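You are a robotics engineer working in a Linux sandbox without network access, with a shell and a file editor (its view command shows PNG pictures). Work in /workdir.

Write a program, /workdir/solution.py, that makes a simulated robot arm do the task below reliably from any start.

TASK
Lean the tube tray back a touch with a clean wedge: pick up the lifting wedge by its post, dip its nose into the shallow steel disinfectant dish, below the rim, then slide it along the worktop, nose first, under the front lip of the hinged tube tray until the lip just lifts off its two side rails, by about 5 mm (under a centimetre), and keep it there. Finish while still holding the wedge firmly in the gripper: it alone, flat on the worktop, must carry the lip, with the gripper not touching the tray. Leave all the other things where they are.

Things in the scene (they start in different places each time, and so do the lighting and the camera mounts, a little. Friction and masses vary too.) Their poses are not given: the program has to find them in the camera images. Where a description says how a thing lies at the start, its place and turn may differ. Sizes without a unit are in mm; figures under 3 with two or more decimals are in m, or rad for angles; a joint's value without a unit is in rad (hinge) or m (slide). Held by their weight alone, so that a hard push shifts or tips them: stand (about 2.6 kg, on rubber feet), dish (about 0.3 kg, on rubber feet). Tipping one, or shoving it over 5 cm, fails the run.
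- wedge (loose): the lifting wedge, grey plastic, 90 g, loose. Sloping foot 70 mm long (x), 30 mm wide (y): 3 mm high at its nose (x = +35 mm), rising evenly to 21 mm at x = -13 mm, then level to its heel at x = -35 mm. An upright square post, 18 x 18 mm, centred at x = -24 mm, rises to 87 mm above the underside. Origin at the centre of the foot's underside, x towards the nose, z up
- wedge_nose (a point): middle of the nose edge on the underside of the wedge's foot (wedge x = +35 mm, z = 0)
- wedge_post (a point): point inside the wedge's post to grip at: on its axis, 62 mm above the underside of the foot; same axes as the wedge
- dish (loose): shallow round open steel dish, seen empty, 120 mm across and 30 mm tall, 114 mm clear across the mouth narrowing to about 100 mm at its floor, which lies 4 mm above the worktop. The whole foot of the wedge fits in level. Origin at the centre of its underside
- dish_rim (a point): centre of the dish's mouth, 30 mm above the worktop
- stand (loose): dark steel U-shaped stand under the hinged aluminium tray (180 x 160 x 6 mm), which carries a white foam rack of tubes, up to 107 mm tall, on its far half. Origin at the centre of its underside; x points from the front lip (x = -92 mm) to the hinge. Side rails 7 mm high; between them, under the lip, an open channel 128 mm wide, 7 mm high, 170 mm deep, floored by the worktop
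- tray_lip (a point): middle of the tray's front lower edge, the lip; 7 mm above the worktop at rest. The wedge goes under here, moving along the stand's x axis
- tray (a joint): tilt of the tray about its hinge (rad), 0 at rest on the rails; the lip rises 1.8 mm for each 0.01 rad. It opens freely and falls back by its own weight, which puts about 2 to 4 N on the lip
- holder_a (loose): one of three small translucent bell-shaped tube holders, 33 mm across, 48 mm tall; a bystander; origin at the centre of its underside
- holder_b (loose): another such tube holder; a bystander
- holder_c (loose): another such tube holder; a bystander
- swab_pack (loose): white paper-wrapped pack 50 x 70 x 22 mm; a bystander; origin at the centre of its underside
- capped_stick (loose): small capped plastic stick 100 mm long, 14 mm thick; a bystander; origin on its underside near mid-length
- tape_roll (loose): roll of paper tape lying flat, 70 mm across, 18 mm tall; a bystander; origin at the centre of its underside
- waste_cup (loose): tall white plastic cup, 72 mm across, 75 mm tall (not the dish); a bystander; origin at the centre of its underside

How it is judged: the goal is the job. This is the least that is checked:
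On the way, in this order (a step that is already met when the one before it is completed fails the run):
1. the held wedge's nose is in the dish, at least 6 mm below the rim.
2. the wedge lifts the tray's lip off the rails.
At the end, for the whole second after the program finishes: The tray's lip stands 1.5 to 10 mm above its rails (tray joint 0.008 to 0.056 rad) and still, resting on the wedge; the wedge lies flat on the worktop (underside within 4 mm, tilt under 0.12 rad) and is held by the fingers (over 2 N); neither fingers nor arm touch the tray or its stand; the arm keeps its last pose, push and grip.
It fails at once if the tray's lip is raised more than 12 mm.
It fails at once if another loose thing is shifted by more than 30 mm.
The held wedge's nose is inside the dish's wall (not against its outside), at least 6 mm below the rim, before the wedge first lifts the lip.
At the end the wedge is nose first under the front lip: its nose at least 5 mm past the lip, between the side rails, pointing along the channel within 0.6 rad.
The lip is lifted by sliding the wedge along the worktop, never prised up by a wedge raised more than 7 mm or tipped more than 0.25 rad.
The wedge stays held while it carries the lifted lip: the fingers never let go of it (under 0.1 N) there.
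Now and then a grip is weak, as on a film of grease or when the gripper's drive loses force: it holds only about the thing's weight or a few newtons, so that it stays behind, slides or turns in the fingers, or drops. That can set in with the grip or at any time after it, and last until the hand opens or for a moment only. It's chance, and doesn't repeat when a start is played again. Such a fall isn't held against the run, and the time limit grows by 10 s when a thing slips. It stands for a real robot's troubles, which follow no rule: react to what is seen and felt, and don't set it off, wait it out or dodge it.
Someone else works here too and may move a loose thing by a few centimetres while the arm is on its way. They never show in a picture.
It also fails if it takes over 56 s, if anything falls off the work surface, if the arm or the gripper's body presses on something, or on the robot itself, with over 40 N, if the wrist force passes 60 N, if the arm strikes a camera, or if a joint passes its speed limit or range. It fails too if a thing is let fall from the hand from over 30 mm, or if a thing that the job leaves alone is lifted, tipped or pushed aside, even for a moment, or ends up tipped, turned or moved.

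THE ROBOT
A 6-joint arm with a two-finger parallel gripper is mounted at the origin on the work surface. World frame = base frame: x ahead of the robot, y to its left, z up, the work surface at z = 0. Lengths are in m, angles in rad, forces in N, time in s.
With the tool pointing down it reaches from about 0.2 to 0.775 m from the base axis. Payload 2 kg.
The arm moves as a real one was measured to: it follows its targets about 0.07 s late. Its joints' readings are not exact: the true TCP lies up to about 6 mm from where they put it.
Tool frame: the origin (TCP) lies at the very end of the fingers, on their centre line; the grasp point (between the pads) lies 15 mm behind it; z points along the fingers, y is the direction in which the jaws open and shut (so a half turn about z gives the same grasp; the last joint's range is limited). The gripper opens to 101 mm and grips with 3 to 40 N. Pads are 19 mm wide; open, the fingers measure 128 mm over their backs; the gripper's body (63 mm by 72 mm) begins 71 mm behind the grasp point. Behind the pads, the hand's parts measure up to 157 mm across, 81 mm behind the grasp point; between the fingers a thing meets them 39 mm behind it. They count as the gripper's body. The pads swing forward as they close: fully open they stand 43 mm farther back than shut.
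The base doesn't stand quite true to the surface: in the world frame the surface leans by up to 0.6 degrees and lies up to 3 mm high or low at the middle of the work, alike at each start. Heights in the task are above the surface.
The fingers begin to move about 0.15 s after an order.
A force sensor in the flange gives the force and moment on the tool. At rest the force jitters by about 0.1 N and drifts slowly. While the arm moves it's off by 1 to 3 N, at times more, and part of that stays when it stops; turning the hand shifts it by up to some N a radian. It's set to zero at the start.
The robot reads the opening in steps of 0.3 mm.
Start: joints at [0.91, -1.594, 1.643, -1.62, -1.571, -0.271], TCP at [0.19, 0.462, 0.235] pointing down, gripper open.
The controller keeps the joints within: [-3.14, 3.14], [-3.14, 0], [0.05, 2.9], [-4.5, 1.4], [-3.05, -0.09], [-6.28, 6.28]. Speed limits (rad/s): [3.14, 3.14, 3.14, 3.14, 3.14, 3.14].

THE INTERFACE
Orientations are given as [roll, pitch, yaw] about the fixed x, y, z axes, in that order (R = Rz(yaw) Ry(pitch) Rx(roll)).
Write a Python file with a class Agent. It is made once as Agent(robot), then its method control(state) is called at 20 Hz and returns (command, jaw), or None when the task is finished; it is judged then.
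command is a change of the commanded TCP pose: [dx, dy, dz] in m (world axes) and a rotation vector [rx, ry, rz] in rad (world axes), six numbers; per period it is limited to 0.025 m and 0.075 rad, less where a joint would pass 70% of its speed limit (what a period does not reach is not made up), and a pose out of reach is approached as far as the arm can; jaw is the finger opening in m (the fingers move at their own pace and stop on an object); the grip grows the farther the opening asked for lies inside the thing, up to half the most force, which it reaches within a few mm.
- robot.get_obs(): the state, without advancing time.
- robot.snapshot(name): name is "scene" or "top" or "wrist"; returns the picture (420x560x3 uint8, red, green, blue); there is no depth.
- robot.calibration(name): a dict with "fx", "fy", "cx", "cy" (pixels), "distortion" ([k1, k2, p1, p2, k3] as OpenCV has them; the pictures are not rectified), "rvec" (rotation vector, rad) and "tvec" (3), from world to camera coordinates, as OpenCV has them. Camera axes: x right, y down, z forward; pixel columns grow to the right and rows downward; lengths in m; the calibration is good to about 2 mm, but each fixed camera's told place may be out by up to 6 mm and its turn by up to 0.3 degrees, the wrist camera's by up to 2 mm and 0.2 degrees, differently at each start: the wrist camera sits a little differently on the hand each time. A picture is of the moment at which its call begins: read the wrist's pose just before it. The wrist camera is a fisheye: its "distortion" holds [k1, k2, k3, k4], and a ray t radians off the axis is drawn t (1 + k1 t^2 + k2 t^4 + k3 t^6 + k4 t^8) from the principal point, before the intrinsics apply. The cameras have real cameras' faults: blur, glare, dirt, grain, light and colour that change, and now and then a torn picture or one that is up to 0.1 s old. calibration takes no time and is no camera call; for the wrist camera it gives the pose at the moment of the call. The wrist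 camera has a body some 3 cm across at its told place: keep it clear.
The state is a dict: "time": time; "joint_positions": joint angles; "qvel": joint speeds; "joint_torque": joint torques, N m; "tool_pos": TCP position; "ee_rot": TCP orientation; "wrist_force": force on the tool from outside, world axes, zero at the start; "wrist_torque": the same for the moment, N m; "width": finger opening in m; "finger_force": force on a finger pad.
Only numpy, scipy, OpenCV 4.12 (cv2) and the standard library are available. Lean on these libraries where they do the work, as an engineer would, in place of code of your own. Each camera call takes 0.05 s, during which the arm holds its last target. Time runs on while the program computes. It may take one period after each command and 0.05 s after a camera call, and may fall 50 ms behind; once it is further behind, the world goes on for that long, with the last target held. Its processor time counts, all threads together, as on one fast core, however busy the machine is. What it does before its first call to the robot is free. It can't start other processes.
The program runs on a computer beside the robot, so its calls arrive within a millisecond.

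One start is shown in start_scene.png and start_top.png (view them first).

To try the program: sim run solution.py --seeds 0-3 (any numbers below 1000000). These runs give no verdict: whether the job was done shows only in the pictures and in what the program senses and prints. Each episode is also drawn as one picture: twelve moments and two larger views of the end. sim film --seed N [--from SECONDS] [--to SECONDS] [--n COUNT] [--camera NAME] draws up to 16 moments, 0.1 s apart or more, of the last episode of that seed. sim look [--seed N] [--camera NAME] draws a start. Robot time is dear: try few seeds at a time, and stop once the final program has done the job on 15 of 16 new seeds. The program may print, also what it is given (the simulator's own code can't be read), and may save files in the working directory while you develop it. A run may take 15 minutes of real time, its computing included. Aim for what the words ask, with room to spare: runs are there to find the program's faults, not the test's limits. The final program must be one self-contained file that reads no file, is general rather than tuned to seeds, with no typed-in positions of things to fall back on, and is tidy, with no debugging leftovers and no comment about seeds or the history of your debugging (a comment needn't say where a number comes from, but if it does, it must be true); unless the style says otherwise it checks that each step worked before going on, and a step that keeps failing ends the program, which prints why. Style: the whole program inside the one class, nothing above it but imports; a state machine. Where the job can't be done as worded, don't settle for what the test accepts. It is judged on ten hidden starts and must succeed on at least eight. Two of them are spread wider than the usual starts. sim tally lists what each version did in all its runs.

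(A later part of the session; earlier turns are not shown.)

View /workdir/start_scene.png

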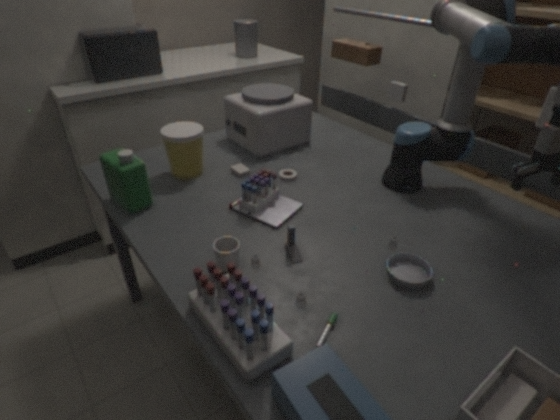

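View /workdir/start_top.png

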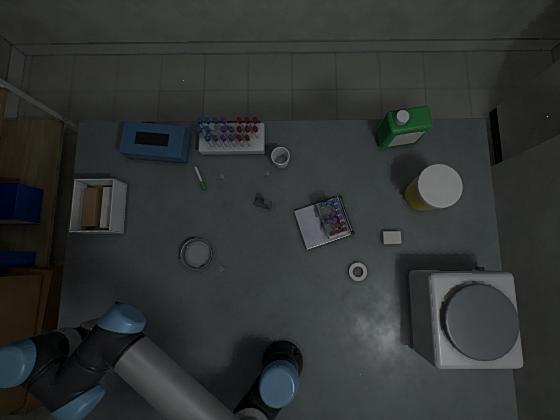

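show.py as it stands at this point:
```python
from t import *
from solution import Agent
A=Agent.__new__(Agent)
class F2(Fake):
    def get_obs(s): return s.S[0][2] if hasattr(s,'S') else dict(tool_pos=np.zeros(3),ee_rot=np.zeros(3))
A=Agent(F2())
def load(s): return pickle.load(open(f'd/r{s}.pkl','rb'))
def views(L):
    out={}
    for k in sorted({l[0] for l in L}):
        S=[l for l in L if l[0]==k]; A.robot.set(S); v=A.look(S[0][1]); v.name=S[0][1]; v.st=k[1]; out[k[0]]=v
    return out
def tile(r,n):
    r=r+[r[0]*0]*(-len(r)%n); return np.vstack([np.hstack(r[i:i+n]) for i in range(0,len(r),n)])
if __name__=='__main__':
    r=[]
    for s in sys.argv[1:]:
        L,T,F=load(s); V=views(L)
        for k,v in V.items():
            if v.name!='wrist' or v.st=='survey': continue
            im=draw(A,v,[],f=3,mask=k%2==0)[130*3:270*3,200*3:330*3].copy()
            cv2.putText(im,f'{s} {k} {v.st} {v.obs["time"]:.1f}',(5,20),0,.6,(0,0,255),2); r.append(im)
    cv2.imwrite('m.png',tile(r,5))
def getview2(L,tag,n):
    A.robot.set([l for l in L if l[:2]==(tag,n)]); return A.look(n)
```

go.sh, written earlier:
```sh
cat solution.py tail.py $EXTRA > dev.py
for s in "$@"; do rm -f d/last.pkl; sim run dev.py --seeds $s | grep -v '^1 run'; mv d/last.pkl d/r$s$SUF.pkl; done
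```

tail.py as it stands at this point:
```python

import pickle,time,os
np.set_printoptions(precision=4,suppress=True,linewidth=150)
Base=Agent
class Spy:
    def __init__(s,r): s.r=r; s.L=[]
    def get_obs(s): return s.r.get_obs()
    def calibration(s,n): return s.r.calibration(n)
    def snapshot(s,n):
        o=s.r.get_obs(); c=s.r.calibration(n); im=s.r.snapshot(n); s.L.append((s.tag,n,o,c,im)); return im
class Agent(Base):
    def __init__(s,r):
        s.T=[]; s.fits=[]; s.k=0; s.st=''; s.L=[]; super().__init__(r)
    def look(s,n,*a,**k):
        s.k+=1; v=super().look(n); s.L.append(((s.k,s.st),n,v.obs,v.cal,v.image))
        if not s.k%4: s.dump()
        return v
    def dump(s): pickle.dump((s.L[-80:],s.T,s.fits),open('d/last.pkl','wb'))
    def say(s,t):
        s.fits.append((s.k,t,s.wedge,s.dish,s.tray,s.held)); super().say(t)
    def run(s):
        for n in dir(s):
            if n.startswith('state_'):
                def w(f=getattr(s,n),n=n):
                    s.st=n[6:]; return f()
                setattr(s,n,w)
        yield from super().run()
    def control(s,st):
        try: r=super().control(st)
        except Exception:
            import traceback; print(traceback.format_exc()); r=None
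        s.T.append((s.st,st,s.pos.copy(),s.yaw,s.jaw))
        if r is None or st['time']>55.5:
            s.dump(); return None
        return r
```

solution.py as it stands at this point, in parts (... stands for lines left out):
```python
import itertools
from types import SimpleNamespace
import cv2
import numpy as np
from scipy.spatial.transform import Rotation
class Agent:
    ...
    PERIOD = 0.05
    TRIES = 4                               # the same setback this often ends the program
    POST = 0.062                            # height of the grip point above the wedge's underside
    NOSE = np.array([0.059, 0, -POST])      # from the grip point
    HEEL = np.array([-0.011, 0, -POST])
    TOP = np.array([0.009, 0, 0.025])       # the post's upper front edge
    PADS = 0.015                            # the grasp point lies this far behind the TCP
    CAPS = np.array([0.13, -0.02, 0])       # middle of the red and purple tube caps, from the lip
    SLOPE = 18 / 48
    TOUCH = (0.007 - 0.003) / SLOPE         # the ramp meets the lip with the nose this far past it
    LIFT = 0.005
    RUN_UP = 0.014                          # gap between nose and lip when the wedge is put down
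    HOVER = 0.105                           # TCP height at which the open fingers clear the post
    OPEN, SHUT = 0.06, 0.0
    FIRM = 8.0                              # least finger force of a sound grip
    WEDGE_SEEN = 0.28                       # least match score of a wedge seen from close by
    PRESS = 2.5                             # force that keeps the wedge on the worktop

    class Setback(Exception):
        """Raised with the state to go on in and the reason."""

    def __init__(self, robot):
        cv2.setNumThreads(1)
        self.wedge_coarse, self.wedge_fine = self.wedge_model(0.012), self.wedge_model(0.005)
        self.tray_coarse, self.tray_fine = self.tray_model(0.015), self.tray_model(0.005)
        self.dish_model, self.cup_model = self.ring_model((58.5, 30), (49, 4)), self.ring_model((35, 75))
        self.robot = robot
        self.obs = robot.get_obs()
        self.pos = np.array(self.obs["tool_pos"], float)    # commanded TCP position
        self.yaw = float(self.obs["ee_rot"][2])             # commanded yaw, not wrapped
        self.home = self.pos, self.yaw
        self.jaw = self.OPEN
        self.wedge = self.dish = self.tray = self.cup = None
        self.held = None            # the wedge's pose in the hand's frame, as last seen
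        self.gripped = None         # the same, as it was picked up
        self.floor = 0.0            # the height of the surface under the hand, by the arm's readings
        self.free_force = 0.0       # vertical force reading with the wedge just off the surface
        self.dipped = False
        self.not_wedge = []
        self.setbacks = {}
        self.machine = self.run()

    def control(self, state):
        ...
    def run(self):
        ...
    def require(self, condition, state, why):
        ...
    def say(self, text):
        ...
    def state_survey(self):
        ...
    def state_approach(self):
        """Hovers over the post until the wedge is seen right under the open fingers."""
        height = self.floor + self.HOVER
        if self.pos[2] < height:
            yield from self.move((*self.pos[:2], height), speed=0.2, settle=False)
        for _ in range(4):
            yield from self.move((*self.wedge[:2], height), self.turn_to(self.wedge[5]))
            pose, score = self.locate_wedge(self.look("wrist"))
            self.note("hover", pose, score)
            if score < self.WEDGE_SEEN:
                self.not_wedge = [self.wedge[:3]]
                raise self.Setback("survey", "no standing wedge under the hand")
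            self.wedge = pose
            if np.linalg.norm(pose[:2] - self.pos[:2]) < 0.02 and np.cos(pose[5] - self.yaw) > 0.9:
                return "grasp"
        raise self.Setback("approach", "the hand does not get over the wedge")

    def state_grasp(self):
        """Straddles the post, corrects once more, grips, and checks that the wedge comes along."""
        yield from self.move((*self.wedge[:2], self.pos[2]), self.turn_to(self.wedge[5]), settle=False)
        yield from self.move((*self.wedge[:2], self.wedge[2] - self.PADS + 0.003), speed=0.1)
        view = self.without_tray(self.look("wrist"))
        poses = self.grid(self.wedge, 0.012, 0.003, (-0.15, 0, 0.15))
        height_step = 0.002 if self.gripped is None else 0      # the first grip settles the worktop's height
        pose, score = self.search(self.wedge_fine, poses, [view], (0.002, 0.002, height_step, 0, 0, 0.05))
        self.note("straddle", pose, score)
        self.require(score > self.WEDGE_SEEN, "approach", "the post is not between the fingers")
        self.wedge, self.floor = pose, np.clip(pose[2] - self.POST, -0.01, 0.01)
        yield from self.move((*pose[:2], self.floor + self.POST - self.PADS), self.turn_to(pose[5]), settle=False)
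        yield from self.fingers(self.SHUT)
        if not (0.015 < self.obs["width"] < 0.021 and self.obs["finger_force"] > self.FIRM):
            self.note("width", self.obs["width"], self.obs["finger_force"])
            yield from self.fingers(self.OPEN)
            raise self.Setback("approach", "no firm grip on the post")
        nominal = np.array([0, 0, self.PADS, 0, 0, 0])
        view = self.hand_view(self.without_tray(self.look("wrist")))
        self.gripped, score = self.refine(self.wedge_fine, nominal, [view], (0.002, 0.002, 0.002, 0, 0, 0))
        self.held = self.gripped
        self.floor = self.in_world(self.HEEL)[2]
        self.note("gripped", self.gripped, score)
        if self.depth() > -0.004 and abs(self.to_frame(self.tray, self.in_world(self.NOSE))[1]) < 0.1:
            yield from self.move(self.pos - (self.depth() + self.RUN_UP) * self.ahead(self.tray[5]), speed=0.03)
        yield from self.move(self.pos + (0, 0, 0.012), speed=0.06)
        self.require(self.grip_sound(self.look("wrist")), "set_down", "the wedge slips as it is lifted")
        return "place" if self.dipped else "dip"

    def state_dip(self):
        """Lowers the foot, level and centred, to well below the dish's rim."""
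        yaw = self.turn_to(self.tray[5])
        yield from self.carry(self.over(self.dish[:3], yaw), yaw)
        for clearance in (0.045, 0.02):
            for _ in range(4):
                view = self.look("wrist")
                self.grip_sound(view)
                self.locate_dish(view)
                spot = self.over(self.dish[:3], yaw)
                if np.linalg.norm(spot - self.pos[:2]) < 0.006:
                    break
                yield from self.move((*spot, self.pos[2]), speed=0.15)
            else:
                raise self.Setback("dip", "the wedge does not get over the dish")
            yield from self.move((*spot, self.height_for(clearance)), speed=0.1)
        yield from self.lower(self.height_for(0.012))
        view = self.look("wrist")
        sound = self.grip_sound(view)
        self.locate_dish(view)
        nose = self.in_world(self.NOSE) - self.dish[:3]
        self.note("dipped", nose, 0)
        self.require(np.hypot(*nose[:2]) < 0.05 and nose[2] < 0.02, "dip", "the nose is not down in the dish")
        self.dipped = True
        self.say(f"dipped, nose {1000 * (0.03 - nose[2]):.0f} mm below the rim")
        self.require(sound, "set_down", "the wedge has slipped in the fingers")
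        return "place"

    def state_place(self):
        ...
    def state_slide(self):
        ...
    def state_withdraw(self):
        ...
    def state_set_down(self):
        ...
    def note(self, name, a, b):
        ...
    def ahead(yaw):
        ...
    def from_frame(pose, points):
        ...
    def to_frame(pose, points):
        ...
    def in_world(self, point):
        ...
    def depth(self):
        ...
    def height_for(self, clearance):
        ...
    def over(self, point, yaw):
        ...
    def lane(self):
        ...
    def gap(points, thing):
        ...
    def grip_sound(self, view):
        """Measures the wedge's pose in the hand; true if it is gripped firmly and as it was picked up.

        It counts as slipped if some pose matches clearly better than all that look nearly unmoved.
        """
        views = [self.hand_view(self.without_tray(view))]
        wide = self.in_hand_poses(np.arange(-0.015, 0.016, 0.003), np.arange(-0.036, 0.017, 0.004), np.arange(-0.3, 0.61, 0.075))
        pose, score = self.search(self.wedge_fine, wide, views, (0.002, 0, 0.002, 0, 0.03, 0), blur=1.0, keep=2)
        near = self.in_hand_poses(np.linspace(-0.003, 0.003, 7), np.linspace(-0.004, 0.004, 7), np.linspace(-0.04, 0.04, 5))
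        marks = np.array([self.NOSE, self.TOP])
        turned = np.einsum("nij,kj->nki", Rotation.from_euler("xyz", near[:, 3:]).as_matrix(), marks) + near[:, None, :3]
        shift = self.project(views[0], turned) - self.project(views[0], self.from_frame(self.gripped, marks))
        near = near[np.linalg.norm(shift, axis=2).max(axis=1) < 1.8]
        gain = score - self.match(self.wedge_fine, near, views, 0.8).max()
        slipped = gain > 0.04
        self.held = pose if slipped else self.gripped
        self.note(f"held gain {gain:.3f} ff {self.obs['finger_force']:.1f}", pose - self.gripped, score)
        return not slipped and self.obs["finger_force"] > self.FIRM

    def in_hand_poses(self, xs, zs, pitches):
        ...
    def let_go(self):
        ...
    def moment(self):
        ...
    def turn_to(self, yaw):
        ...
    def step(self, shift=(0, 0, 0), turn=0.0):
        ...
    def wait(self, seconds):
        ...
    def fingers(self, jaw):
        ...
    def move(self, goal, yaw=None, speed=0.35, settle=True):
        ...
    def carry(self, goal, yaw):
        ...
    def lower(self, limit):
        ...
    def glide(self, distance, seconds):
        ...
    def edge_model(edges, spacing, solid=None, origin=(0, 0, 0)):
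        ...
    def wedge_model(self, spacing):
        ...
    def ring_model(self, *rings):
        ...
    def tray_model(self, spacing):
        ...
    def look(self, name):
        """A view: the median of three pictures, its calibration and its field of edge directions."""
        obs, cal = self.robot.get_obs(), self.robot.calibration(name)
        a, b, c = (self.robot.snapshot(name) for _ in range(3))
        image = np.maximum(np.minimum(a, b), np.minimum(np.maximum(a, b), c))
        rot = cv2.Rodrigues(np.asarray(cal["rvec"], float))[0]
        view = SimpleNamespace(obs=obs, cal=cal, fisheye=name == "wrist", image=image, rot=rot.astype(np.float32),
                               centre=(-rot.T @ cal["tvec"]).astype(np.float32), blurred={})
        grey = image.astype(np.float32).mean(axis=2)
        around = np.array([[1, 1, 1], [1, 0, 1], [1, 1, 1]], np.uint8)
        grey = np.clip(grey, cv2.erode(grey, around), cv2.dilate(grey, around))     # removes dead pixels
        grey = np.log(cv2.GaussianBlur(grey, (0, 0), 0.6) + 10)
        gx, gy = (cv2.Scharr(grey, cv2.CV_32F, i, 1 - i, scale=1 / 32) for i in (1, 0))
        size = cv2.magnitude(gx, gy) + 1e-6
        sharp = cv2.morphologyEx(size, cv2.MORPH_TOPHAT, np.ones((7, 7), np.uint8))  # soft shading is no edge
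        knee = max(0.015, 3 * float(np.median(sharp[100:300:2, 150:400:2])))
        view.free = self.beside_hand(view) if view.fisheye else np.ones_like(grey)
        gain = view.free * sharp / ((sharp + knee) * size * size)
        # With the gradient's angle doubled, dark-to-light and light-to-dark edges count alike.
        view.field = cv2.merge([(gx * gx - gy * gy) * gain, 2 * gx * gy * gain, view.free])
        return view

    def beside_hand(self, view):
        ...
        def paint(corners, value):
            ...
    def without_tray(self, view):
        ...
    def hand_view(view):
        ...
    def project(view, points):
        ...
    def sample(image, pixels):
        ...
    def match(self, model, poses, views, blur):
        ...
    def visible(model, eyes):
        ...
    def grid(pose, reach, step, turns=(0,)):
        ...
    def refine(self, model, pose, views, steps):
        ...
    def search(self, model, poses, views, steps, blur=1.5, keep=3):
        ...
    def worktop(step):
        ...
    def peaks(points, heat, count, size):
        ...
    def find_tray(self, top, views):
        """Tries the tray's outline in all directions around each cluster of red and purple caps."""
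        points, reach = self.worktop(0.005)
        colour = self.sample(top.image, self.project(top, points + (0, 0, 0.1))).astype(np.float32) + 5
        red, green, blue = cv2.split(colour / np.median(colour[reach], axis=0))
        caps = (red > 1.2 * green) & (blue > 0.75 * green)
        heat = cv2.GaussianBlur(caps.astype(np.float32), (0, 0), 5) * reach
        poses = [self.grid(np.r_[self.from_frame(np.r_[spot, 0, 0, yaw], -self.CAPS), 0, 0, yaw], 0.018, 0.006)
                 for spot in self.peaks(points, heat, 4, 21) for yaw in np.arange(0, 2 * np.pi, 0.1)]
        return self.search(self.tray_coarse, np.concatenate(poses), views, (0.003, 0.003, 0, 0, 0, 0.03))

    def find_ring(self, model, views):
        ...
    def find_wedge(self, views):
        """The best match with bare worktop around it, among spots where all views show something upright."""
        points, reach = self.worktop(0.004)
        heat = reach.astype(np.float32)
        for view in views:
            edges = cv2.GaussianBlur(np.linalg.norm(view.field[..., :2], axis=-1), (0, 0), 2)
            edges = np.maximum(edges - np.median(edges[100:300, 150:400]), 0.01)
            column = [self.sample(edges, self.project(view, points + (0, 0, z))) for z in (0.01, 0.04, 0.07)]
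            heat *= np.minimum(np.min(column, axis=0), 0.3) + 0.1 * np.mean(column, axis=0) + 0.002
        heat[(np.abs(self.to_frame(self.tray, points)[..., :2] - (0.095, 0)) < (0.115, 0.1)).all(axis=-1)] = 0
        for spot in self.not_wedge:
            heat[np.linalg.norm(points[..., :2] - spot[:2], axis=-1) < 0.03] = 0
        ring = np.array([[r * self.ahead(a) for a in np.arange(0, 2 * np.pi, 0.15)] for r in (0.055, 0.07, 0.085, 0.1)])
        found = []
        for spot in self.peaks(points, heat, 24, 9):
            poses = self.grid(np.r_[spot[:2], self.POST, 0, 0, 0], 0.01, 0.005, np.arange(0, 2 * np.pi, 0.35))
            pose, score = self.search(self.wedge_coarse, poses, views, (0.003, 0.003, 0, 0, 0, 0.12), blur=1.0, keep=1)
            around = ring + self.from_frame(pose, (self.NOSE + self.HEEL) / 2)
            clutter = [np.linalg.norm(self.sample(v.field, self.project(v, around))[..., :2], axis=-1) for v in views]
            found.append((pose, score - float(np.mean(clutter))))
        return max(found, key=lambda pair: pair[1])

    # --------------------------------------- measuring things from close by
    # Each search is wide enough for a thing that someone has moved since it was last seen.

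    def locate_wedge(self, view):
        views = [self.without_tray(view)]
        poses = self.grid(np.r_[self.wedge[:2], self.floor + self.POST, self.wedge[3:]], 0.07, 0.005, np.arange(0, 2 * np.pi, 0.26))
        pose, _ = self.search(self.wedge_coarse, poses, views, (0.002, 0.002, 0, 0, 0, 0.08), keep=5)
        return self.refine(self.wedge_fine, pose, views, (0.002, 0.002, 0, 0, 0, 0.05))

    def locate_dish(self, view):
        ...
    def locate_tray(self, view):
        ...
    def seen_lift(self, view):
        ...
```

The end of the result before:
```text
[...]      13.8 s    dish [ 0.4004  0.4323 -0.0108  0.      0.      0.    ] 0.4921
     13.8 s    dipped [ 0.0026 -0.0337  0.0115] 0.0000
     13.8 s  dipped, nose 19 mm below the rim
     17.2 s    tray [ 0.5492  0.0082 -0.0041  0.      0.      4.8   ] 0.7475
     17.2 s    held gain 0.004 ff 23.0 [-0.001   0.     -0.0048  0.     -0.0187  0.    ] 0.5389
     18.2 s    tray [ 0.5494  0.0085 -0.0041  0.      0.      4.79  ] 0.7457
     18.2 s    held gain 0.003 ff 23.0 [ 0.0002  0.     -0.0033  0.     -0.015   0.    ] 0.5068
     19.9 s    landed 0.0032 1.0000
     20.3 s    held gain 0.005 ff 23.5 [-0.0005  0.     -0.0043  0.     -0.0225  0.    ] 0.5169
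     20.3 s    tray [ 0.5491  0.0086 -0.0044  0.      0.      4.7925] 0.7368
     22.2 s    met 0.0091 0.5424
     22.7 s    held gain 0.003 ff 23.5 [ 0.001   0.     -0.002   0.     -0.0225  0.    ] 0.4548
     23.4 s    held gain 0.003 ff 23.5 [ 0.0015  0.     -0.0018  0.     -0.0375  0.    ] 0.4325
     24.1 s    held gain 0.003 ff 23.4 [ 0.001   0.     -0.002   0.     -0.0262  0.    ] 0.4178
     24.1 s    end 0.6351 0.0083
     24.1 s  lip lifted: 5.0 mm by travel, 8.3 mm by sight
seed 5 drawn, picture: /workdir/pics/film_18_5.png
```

```bash
cd /workdir; bash go.sh 6 7 8 9 10 11 > log1.txt; grep -vE "held gain (-|0.00)|  dish|  tray|survey (tray|dish|cup)|  dipped \[" log1.txt
```

```bash
cd /workdir; cat > t7.py <<'E'
from show import *
import glob,re
src=open('solution.py').read().replace("            found.append((pose, score - float(np.mean(clutter))))\n","            found.append((pose, score - float(np.mean(clutter)))); self.dbg.append((*pose[:2],score,np.mean(clutter)))\n")
g={}; exec(src,g); B=g['Agent'](F2()); import show; show.A=B
for f in sorted(glob.glob('d/r*.pkl')):
    L,T,F=pickle.load(open(f,'rb')); 
    if L[0][0][0]!=1: continue
    V=views([l for l in L if l[0][0]<=4]); V=[V[k] for k in (1,2,3,4)]
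    B.tray,_=B.find_tray(V[0],[V[0],V[3]]); B.dbg=[]; p,sc=B.find_wedge(V); D=np.array(B.dbg)
    far=np.linalg.norm(D[:,:2]-p[:2],axis=1)>.05; Tt=D[~far]; Fa=D[far]
    print(f,p[:2],'rank',np.argmin(far),*[f"| {w}: {(Tt[:,2]-w*Tt[:,3]).max():.3f} {(Fa[:,2]-w*Fa[:,3]).max():.3f}" for w in (.5,.75,1,1.3)],Fa[(Fa[:,2]-Fa[:,3]).argmax()][:2])
E
python3 t7.py
```

```text
seed 6: ran (26.68 s, 0.98 s of it while the program computed)
  peaks (forces smoothed over 0.04 s; joint_speed as a share of its limit): {'wrist_N': 8.05, 'joint_speed': 0.34}
  printed:
      1.9 s    survey wedge [0.5708 0.0695 0.062  0.     0.     5.435 ] 0.0507
      4.4 s    hover [0.5648 0.064  0.062  0.     0.     5.445 ] 0.2823
      5.9 s    straddle [0.5643 0.0638 0.0602 0.     0.     5.495 ] 0.3518
      6.9 s    gripped [-0.0015 -0.0002  0.0115  0.      0.      0.    ] 0.2753
     14.0 s  dipped, nose 19 mm below the rim
     20.9 s    landed 0.0009 1.0000
     23.3 s    met 0.0103 0.2638
     25.2 s    end 0.7004 0.0048
     25.2 s  lip lifted: 5.0 mm by travel, 4.8 mm by sight
seed 6 drawn, picture: /workdir/pics/film_19_6.png
seed 7: ran (26.32 s, 1.02 s of it while the program computed)
  peaks (forces smoothed over 0.04 s; joint_speed as a share of its limit): {'wrist_N': 9.74, 'joint_speed': 0.47}
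  printed:
      1.9 s    survey wedge [0.457  0.3494 0.062  0.     0.     4.275 ] 0.1387
      5.2 s    hover [0.4575 0.3444 0.062  0.     0.     4.2888] 0.5139
      6.7 s    straddle [0.4588 0.3456 0.0575 0.     0.     4.2763] 0.5674
      7.7 s    gripped [0.0002 0.0002 0.0152 0.     0.     0.    ] 0.4643
     13.9 s  dipped, nose 19 mm below the rim
     20.4 s    landed 0.0006 1.0000
     22.9 s    met 0.0118 0.3793
     24.9 s    end 0.7998 0.0055
     24.9 s  lip lifted: 5.0 mm by travel, 5.5 mm by sight
seed 7 drawn, picture: /workdir/pics/film_20_7.png
seed 8: ran (24.22 s, 1.12 s of it while the program computed)
  peaks (forces smoothed over 0.04 s; joint_speed as a share of its limit): {'wrist_N': 16.43, 'joint_speed': 0.41}; upsets: ['wedge was moved 16 mm at 3.7 s']
  printed:
      1.9 s    survey wedge [0.5639 0.1809 0.062  0.     0.     5.005 ] 0.0317
      4.7 s    hover [0.5704 0.1886 0.062  0.     0.     4.9712] 0.4083
      6.3 s    straddle [0.5704 0.1936 0.0527 0.     0.     4.9838] 0.5184
      7.3 s    gripped [0.0008 0.0002 0.016  0.     0.     0.    ] 0.5478
     12.6 s  dipped, nose 19 mm below the rim
     18.5 s    landed 0.0023 1.0000
     20.8 s    met 0.0097 0.3165
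     22.8 s    end 0.8707 0.0053
     22.8 s  lip lifted: 5.0 mm by travel, 5.3 mm by sight
seed 8 drawn, picture: /workdir/pics/film_21_8.png
seed 9: ran (27.2 s, 1.05 s of it while the program computed)
  peaks (forces smoothed over 0.04 s; joint_speed as a share of its limit): {'wrist_N': 13.48, 'joint_speed': 0.49}; upsets: ['wedge was moved 22 mm at 4.0 s']
  printed:
      1.9 s    survey wedge [0.6056 0.1386 0.062  0.     0.     3.3   ] 0.0849
      5.5 s    hover [0.5831 0.1219 0.062  0.     0.     3.2788] 0.4134
      6.4 s    hover [0.5826 0.1224 0.062  0.     0.     3.3275] 0.4730
      8.0 s    straddle [0.5851 0.1224 0.0562 0.     0.     3.315 ] 0.4956
      8.9 s    gripped [ 0.0008 -0.001   0.0162  0.      0.      0.    ] 0.5266
     15.1 s  dipped, nose 19 mm below the rim
     21.4 s    landed 0.0012 1.0000
     23.8 s    met 0.0102 0.3499
     25.8 s    end 0.8761 0.0060
     25.8 s  lip lifted: 5.0 mm by travel, 6.0 mm by sight
seed 9 drawn, picture: /workdir/pics/film_22_9.png
seed 10: ran (26.05 s, 1.1 s of it while the program computed)
  peaks (forces smoothed over 0.04 s; joint_speed as a share of its limit): {'wrist_N': 5.33, 'joint_speed': 0.41}
  printed:
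      1.9 s    survey wedge [0.3988 0.3015 0.062  0.     0.     0.73  ] 0.0810
      3.8 s    hover [0.4    0.298  0.062  0.     0.     0.7762] 0.5228
      5.3 s    straddle [0.398  0.297  0.0562 0.     0.     0.7637] 0.5576
      6.3 s    gripped [-0.002   0.0018  0.011   0.      0.      0.    ] 0.4827
     13.6 s  dipped, nose 19 mm below the rim
     20.3 s    landed 0.001 1.0000
     22.6 s    met 0.0098 0.3060
     24.6 s    end 0.6863 0.0053
     24.6 s  lip lifted: 5.0 mm by travel, 5.3 mm by sight
seed 10 drawn, picture: /workdir/pics/film_23_10.png
seed 11: ran (26.32 s, 1.07 s of it while the program computed)
  peaks (forces smoothed over 0.04 s; joint_speed as a share of its limit): {'wrist_N': 14.77, 'joint_speed': 0.52}
  printed:
      1.9 s    survey wedge [0.5853 0.1991 0.062  0.     0.     5.235 ] 0.0476
      4.5 s    hover [0.5845 0.1934 0.062  0.     0.     5.2988] 0.4850
      6.1 s    straddle [0.5825 0.1976 0.0527 0.     0.     5.2988] 0.5541
      7.1 s    gripped [0.0005 0.     0.016  0.     0.     0.    ] 0.5203
     13.7 s  dipped, nose 19 mm below the rim
     20.6 s    landed 0.003 1.0000
     22.9 s    met 0.0096 0.6473
     24.9 s    end 0.7246 0.0068
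     24.9 s  lip lifted: 5.0 mm by travel, 6.8 mm by sight
seed 11 drawn, picture: /workdir/pics/film_24_11.png
```

```text
d/r0.pkl [0.6326 0.2913] rank 0 | 0.5: 0.145 0.108 | 0.75: 0.089 0.051 | 1: 0.034 -0.007 | 1.3: -0.033 -0.076 [0.4811 0.6176]
d/r1.pkl [0.5875 0.4004] rank 2 | 0.5: 0.190 0.105 | 0.75: 0.139 0.039 | 1: 0.089 -0.026 | 1.3: 0.029 -0.105 [0.4806 0.6394]
d/r10.pkl [0.3988 0.3015] rank 1 | 0.5: 0.191 0.066 | 0.75: 0.136 -0.006 | 1: 0.081 -0.078 | 1.3: 0.015 -0.163 [0.4799 0.6415]
d/r11.pkl [0.5853 0.1991] rank 3 | 0.5: 0.176 0.041 | 0.75: 0.112 -0.028 | 1: 0.048 -0.098 | 1.3: -0.030 -0.181 [0.4808 0.6224]
d/r2.pkl [0.5173 0.3513] rank 0 | 0.5: 0.161 0.112 | 0.75: 0.111 0.027 | 1: 0.061 -0.059 | 1.3: 0.001 -0.157 [ 0.3266 -0.4989]
d/r3.pkl [0.5353 0.313 ] rank 20 | 0.5: 0.146 0.071 | 0.75: 0.092 -0.018 | 1: 0.038 -0.097 | 1.3: -0.027 -0.191 [0.4784 0.6136]
d/r4.pkl [0.5279 0.3906] rank 1 | 0.5: 0.208 0.073 | 0.75: 0.152 0.005 | 1: 0.097 -0.062 | 1.3: 0.030 -0.142 [0.4809 0.6176]
d/r5.pkl [0.3573 0.233 ] rank 0 | 0.5: 0.228 0.093 | 0.75: 0.169 0.026 | 1: 0.109 -0.040 | 1.3: 0.038 -0.120 [0.4898 0.6118]
d/r6.pkl [0.5708 0.0695] rank 1 | 0.5: 0.157 0.089 | 0.75: 0.104 0.021 | 1: 0.051 -0.046 | 1.3: -0.013 -0.128 [0.4853 0.6354]
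d/r7.pkl [0.457  0.3494] rank 12 | 0.5: 0.238 0.060 | 0.75: 0.188 -0.007 | 1: 0.139 -0.074 | 1.3: 0.079 -0.155 [0.482 0.639]
d/r8.pkl [0.5639 0.1809] rank 2 | 0.5: 0.165 0.087 | 0.75: 0.098 0.005 | 1: 0.032 -0.070 | 1.3: -0.048 -0.161 [0.4868 0.6363]
d/r9.pkl [0.6056 0.1386] rank 0 | 0.5: 0.186 0.090 | 0.75: 0.135 0.023 | 1: 0.085 -0.044 | 1.3: 0.025 -0.125 [0.4811 0.6176]
```

```bash
cd /workdir; cat > t8.py <<'E'
from show import *
import glob
r=[]
for s in [2,3,4,5,6,7,8,9,10,11]:
    L,T,F=load(s); Fz=np.array([t[1]['wrist_force'] for t in T]); d=np.linalg.norm(Fz[3:]-Fz[:-3],axis=1); i=d.argmax()
    V=views([l for l in L if l[0][1]=='approach'][-1:]); v=list(V.values())[0]
    f=[f for f in F if 'straddle' in f[1]][0]; A.tray=f[4]; A.wedge=w=f[2]; A.floor=0
    p,sc=A.locate_wedge(v); fs=[]
    for dd in [(.13,0),(0,.13),(0,-.13),(.1,.1),(.1,-.1)]:
        A.wedge=np.r_[A.from_frame(w,(*dd,0)),w[3:]]; q,x=A.locate_wedge(v); fs.append(x if np.linalg.norm(q[:2]-p[:2])>.06 else 0)
    print(s,T[i+3][0],round(T[i+3][1]['time'],2),Fz[i+3]-Fz[i],'true',round(sc,2),'false',np.round(fs,2))
    r.append(draw(A,v,[],f=3)[130*3:270*3,210*3:320*3])
cv2.imwrite('m.png',tile(r,5))
E
python3 t8.py
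```

View /workdir/m.png

```text
2 grasp 7.78 [  3.3861   0.1047 -11.1516] true 0.47 false [0.   0.   0.23 0.   0.23]
3 grasp 8.17 [  2.8954   2.6441 -14.2964] true 0.47 false [0.  0.  0.1 0.  0. ]
4 grasp 7.05 [-0.3939  0.7023 -8.867 ] true 0.41 false [0.   0.14 0.25 0.   0.  ]
5 grasp 7.23 [  2.0099   2.5667 -14.0223] true 0.48 false [0.   0.   0.16 0.   0.24]
6 place 20.83 [-0.0125  1.7663  9.9822] true 0.28 false [0.   0.1  0.07 0.18 0.21]
7 grasp 7.87 [  2.0884   0.2716 -11.5501] true 0.51 false [0.   0.23 0.   0.23 0.11]
8 place 18.38 [-2.6761  1.6467 18.6445] true 0.41 false [0.3  0.22 0.23 0.22 0.  ]
9 place 21.4 [-2.5615  0.6699 15.4966] true 0.47 false [0.   0.2  0.27 0.25 0.14]
10 grasp 6.49 [ 1.2805  0.0884 -8.2387] true 0.52 false [0.   0.   0.   0.15 0.22]
11 place 20.46 [-2.395   2.0592 16.6192] true 0.48 false [0.   0.21 0.   0.19 0.17]
```

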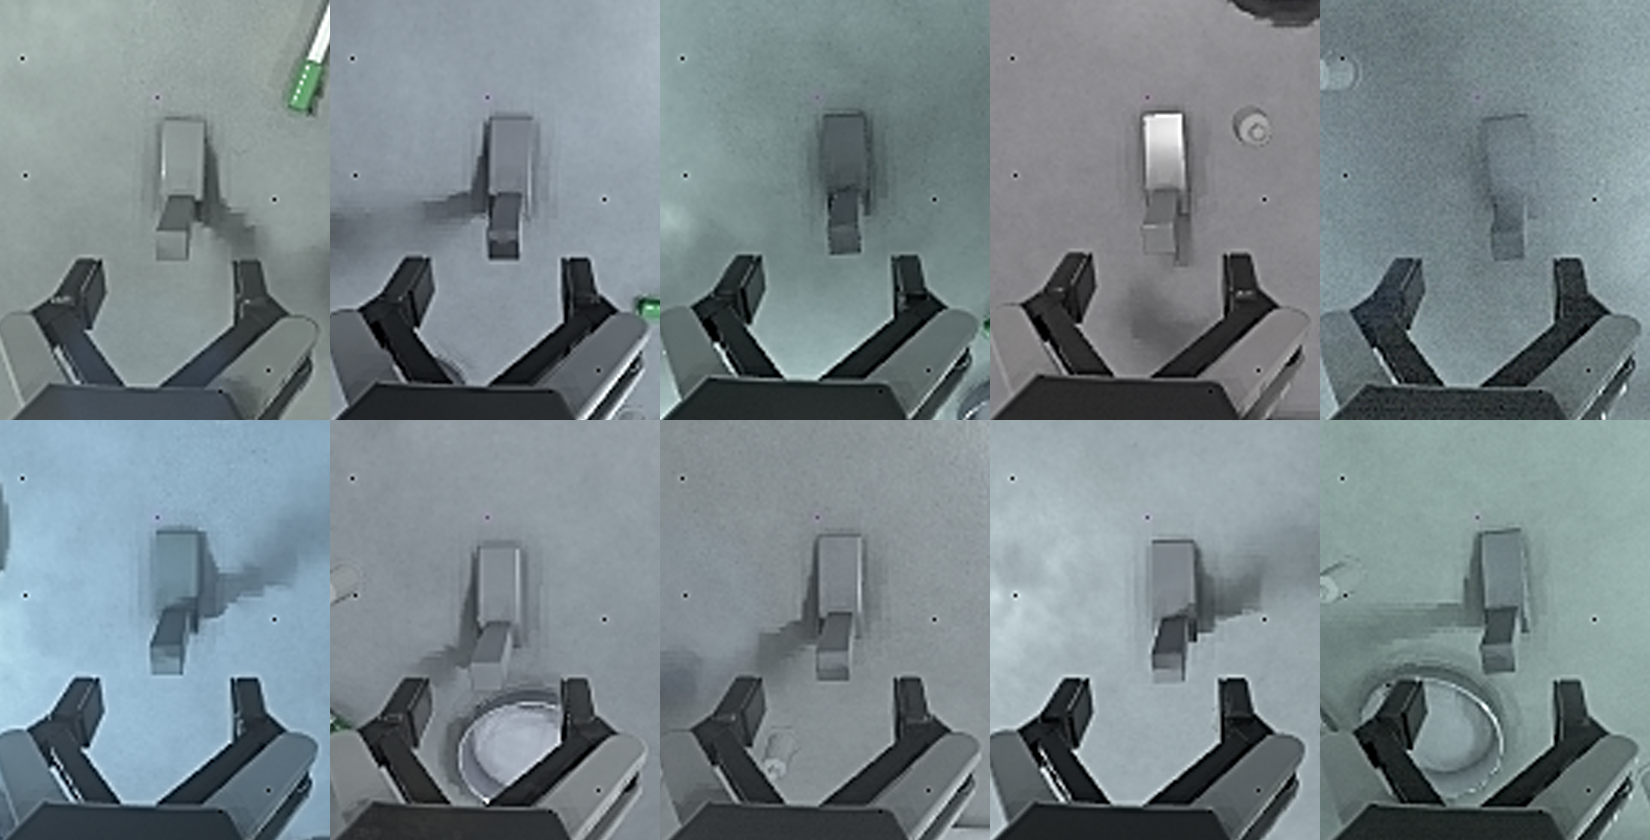

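```bash
cd /workdir; cat > ed.py <<'E'
s=open('solution.py').read()
def rep(a,b):
    global s
    assert s.count(a)>=1,a
    s=s.replace(a,b)
def between(a,b,new):
    global s
    i=s.index(a); j=s.index(b,i); s=s[:i]+new+s[j:]
def save(): open('solution.py','w').write(s)
E
python3 - <<'E'
from ed import *
between('''        for _ in range(4):
            yield from self.move((*self.wedge[:2], height)''',"    def state_grasp",'''        for _ in range(4):
            yield from self.move((*self.wedge[:2], height), self.turn_to(self.wedge[5]))
            views = [self.look("wrist")]
            pose, score = self.locate_wedge(views)
            self.note("hover", pose, score)
            if score < 0.38:        # faint from this side: add a view from another
                yield from self.move(self.pos, self.yaw - np.copysign(1.0, self.yaw))
                pose, score = self.locate_wedge(views + [self.look("wrist")])
                self.note("hover2", pose, score)
            if score < self.WEDGE_SEEN:
                self.not_wedge = self.wedge
                raise self.Setback("survey", "no standing wedge under the hand")
            self.wedge = pose
            if np.linalg.norm(pose[:2] - self.pos[:2]) < 0.02:
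                return "grasp"
        raise self.Setback("approach", "the hand does not get over the wedge")

''')
rep("WEDGE_SEEN = 0.28","WEDGE_SEEN = 0.22")
rep("self.not_wedge = []","self.not_wedge = None       # where the wedge was last looked for in vain")
rep('''        for spot in self.not_wedge:
            heat[np.linalg.norm(points[..., :2] - spot[:2], axis=-1) < 0.03] = 0
''','''        if self.not_wedge is not None:
            heat[np.linalg.norm(points[..., :2] - self.not_wedge[:2], axis=-1) < 0.04] = 0
''')
rep("self.peaks(points, heat, 24, 9)","self.peaks(points, heat, 36, 13)")
rep('''    def locate_wedge(self, view):
        views = [self.without_tray(view)]''','''    def locate_wedge(self, views):
        views = [self.without_tray(view) for view in views]''')
between('''        """A view: the median''',"        rot = cv2.Rod",'''        """A view: a trimmed mean of five pictures, its calibration and its field of edge directions."""
        obs, cal = self.robot.get_obs(), self.robot.calibration(name)
        frames = np.array([self.robot.snapshot(name) for _ in range(5)])
        image = (frames.sum(axis=0, dtype=np.float32) - frames.min(axis=0) - frames.max(axis=0)) / 3
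''')
rep("grey = image.astype(np.float32).mean(axis=2)","grey = cv2.cvtColor(image, cv2.COLOR_RGB2GRAY)")
rep("(0, 0, 0.1))).astype(np.float32) + 5","(0, 0, 0.1))) + 5")
rep("gain > 0.04","gain > 0.025")
rep("-0.0006","-0.0005")
rep("knee = max(0.015","knee = max(0.01")
save()
t=open('tail.py').read().replace("v.cal,v.image))","v.cal,(v.image+.5).astype('u1')))"); open('tail.py','w').write(t)
E
sed -i 's/A.locate_wedge(v)/A.locate_wedge([v])/g; s/cv2.imwrite.*//' t8.py; python3 t8.py; python3 t7.py
cat > fault.py <<'E'

Plain=Agent
class Agent(Plain):
    t0=None; over=False
    def control(s,st):
        state,delay,dur,gap=FAULT
        t=st['time']
        if s.t0 is None and s.st==state and s.held is not None: s.t0=t+delay
        on=s.t0 is not None and s.t0<=t<s.t0+dur and not s.over
        if s.t0 is not None and s.t0<=t<s.t0+dur+.4 and not s.over and dur>1:
            st=dict(st,width=.0175,finger_force=18.)
        r=super().control(st)
        if on and s.jaw>.03: s.over=True
        if r is not None and on and not s.over: r=(r[0],gap)
        return r
E
ft(){ (echo "FAULT=$2"; cat fault.py) > fx.py; EXTRA=fx.py SUF=f$3 bash go.sh $1 | grep -vE "held gain (-|0.00)|  dish|  tray|survey (tray|dish|cup)|  dipped \["; }
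ft 10 "('place',1.3,.3,.025)" a; ft 6 "('dip',1.0,.1,.0185)" b; ft 8 "('grasp',0,99,.0185)" c
```

```text
2 grasp 7.78 [  3.3861   0.1047 -11.1516] true 0.48 false [0.   0.   0.23 0.   0.23]
3 grasp 8.17 [  2.8954   2.6441 -14.2964] true 0.48 false [0.   0.19 0.12 0.   0.  ]
4 grasp 7.05 [-0.3939  0.7023 -8.867 ] true 0.41 false [0.   0.14 0.25 0.   0.  ]
5 grasp 7.23 [  2.0099   2.5667 -14.0223] true 0.49 false [0.   0.   0.17 0.   0.24]
6 place 20.83 [-0.0125  1.7663  9.9822] true 0.28 false [0.   0.09 0.   0.19 0.21]
7 grasp 7.87 [  2.0884   0.2716 -11.5501] true 0.53 false [0.   0.24 0.   0.23 0.11]
8 place 18.38 [-2.6761  1.6467 18.6445] true 0.41 false [0.3  0.22 0.24 0.22 0.  ]
9 place 21.4 [-2.5615  0.6699 15.4966] true 0.47 false [0.   0.2  0.28 0.22 0.14]
10 grasp 6.49 [ 1.2805  0.0884 -8.2387] true 0.53 false [0.   0.   0.2  0.16 0.23]
11 place 20.46 [-2.395   2.0592 16.6192] true 0.49 false [0.   0.22 0.   0.19 0.17]
d/r0.pkl [0.6311 0.2913] rank 0 | 0.5: 0.152 0.107 | 0.75: 0.088 0.042 | 1: 0.025 -0.022 | 1.3: -0.052 -0.100 [0.4808 0.6173]
d/r1.pkl [0.5875 0.4003] rank 2 | 0.5: 0.191 0.078 | 0.75: 0.140 0.012 | 1: 0.089 -0.054 | 1.3: 0.028 -0.133 [0.4796 0.6388]
d/r10.pkl [0.3988 0.3015] rank 0 | 0.5: 0.191 0.064 | 0.75: 0.135 -0.009 | 1: 0.078 -0.082 | 1.3: 0.010 -0.170 [0.4799 0.6415]
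d/r11.pkl [0.5838 0.1984] rank 3 | 0.5: 0.174 0.040 | 0.75: 0.107 -0.032 | 1: 0.040 -0.104 | 1.3: -0.041 -0.190 [0.4808 0.6224]
d/r2.pkl [0.5169 0.3513] rank 0 | 0.5: 0.161 0.109 | 0.75: 0.106 0.017 | 1: 0.051 -0.074 | 1.3: -0.015 -0.150 [ 0.3271 -0.4997]
d/r3.pkl [0.5353 0.313 ] rank 16 | 0.5: 0.142 0.068 | 0.75: 0.082 -0.013 | 1: 0.021 -0.088 | 1.3: -0.051 -0.142 [0.4361 0.6111]
d/r4.pkl [0.5279 0.391 ] rank 1 | 0.5: 0.209 0.071 | 0.75: 0.152 0.003 | 1: 0.095 -0.065 | 1.3: 0.027 -0.147 [0.4809 0.6176]
d/r5.pkl [0.3573 0.233 ] rank 0 | 0.5: 0.229 0.090 | 0.75: 0.168 0.022 | 1: 0.107 -0.046 | 1.3: 0.034 -0.127 [0.4811 0.6125]
d/r6.pkl [0.5705 0.0693] rank 1 | 0.5: 0.156 0.089 | 0.75: 0.103 0.021 | 1: 0.049 -0.046 | 1.3: -0.015 -0.127 [0.4853 0.6354]
d/r7.pkl [0.457  0.3494] rank 9 | 0.5: 0.238 0.081 | 0.75: 0.183 -0.004 | 1: 0.127 -0.072 | 1.3: 0.061 -0.146 [0.3989 0.6406]
d/r8.pkl [0.5639 0.1809] rank 2 | 0.5: 0.166 0.078 | 0.75: 0.098 -0.000 | 1: 0.031 -0.079 | 1.3: -0.050 -0.173 [0.4909 0.6366]
d/r9.pkl [0.6056 0.1386] rank 0 | 0.5: 0.186 0.087 | 0.75: 0.134 0.018 | 1: 0.081 -0.051 | 1.3: 0.018 -0.134 [0.4811 0.6176]
seed 10: ran (9.52 s, 1.12 s of it while the program computed)
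  peaks (forces smoothed over 0.04 s; joint_speed as a share of its limit): {'wrist_N': 2.02, 'joint_speed': 0.27}
  printed:
      2.2 s    survey wedge [0.399  0.3014 0.062  0.     0.     0.73  ] 0.0874
      4.4 s    hover [0.4    0.2981 0.062  0.     0.     0.7762] 0.5350
      6.1 s    straddle [0.3983 0.2971 0.0565 0.     0.     0.77  ] 0.5849
      7.1 s    gripped [-0.0028  0.0018  0.012   0.      0.      0.    ] 0.4993
    Traceback (most recent call last):
      File "/workdir/dev.py", line 719, in control
        try: r=super().control(st)
               ~~~~~~~~~~~~~~~^^^^
      File "/workdir/dev.py", line 66, in control
        return next(self.machine, None)
      File "/workdir/dev.py", line 717, in run
        yield from super().run()
      File "/workdir/dev.py", line 72, in run
        state = yield from getattr(self, "state_" + state)()
                ^^^^^^^^^^^^^^^^^^^^^^^^^^^^^^^^^^^^^^^^^^^^
      File "/workdir/dev.py", line 165, in state_dip
        yield from self.carry(self.over(self.dish[:3], yaw), yaw)
                              ~~~~~~~~~^^^^^^^^^^^^^^^^^^^^
    TypeError: 'bool' object is not callable
seed 10 drawn, picture: /workdir/pics/film_25_10.png
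seed 6: ran (12.74 s, 1.39 s of it while the program computed)
  peaks (forces smoothed over 0.04 s; joint_speed as a share of its limit): {'wrist_N': 2.83, 'joint_speed': 0.43}
  printed:
      2.2 s    survey wedge [0.5704 0.0686 0.062  0.     0.     5.465 ] 0.0547
      5.0 s    hover [0.5651 0.0636 0.062  0.     0.     5.465 ] 0.3033
      6.7 s    hover2 [0.5651 0.0641 0.062  0.     0.     5.5088] 0.2750
      9.3 s    straddle [0.5646 0.0639 0.06   0.     0.     5.5025] 0.3865
     10.3 s    gripped [-0.0018 -0.0005  0.0112  0.      0.      0.    ] 0.3329
    Traceback (most recent call last):
      File "/workdir/dev.py", line 719, in control
        try: r=super().control(st)
               ~~~~~~~~~~~~~~~^^^^
      File "/workdir/dev.py", line 66, in control
        return next(self.machine, None)
      File "/workdir/dev.py", line 717, in run
        yield from super().run()
      File "/workdir/dev.py", line 72, in run
        state = yield from getattr(self, "state_" + state)()
                ^^^^^^^^^^^^^^^^^^^^^^^^^^^^^^^^^^^^^^^^^^^^
      File "/workdir/dev.py", line 165, in state_dip
        yield from self.carry(self.over(self.dish[:3], yaw), yaw)
                              ~~~~~~~~~^^^^^^^^^^^^^^^^^^^^
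    TypeError: 'bool' object is not callable
seed 6 drawn, picture: /workdir/pics/film_26_6.png
seed 8: ran (17.19 s, 1.29 s of it while the program computed)
  peaks (forces smoothed over 0.04 s; joint_speed as a share of its limit): {'wrist_N': 3.26, 'joint_speed': 0.41}; upsets: ['wedge was moved 16 mm at 4.3 s']
  printed:
      2.2 s    survey wedge [0.5635 0.1809 0.062  0.     0.     5.005 ] 0.0319
      5.3 s    hover [0.5703 0.1879 0.062  0.     0.     4.9975] 0.4218
      6.9 s    straddle [0.5703 0.1924 0.0547 0.     0.     4.985 ] 0.5117
      8.0 s    gripped [0.0008 0.     0.016  0.     0.     0.    ] 0.5428
      8.9 s    held gain 0.091 ff 18.0 [ 0.0002  0.     -0.0095  0.      0.0338  0.    ] 0.5428
      8.9 s  the wedge slips as it is lifted; next: set_down
     12.1 s    hover [0.5705 0.1917 0.0559 0.     0.     4.9656] 0.4879
     13.7 s    straddle [0.5707 0.1927 0.0559 0.     0.     4.9593] 0.5313
     14.8 s    gripped [0.     0.0002 0.0148 0.     0.     0.    ] 0.5327
    Traceback (most recent call last):
      File "/workdir/dev.py", line 719, in control
        try: r=super().control(st)
               ~~~~~~~~~~~~~~~^^^^
      File "/workdir/dev.py", line 66, in control
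        return next(self.machine, None)
      File "/workdir/dev.py", line 717, in run
        yield from super().run()
      File "/workdir/dev.py", line 72, in run
        state = yield from getattr(self, "state_" + state)()
                ^^^^^^^^^^^^^^^^^^^^^^^^^^^^^^^^^^^^^^^^^^^^
      File "/workdir/dev.py", line 165, in state_dip
        yield from self.carry(self.over(self.dish[:3], yaw), yaw)
                              ~~~~~~~~~^^^^^^^^^^^^^^^^^^^^
    TypeError: 'bool' object is not callable
seed 8 drawn, picture: /workdir/pics/film_27_8.png
```

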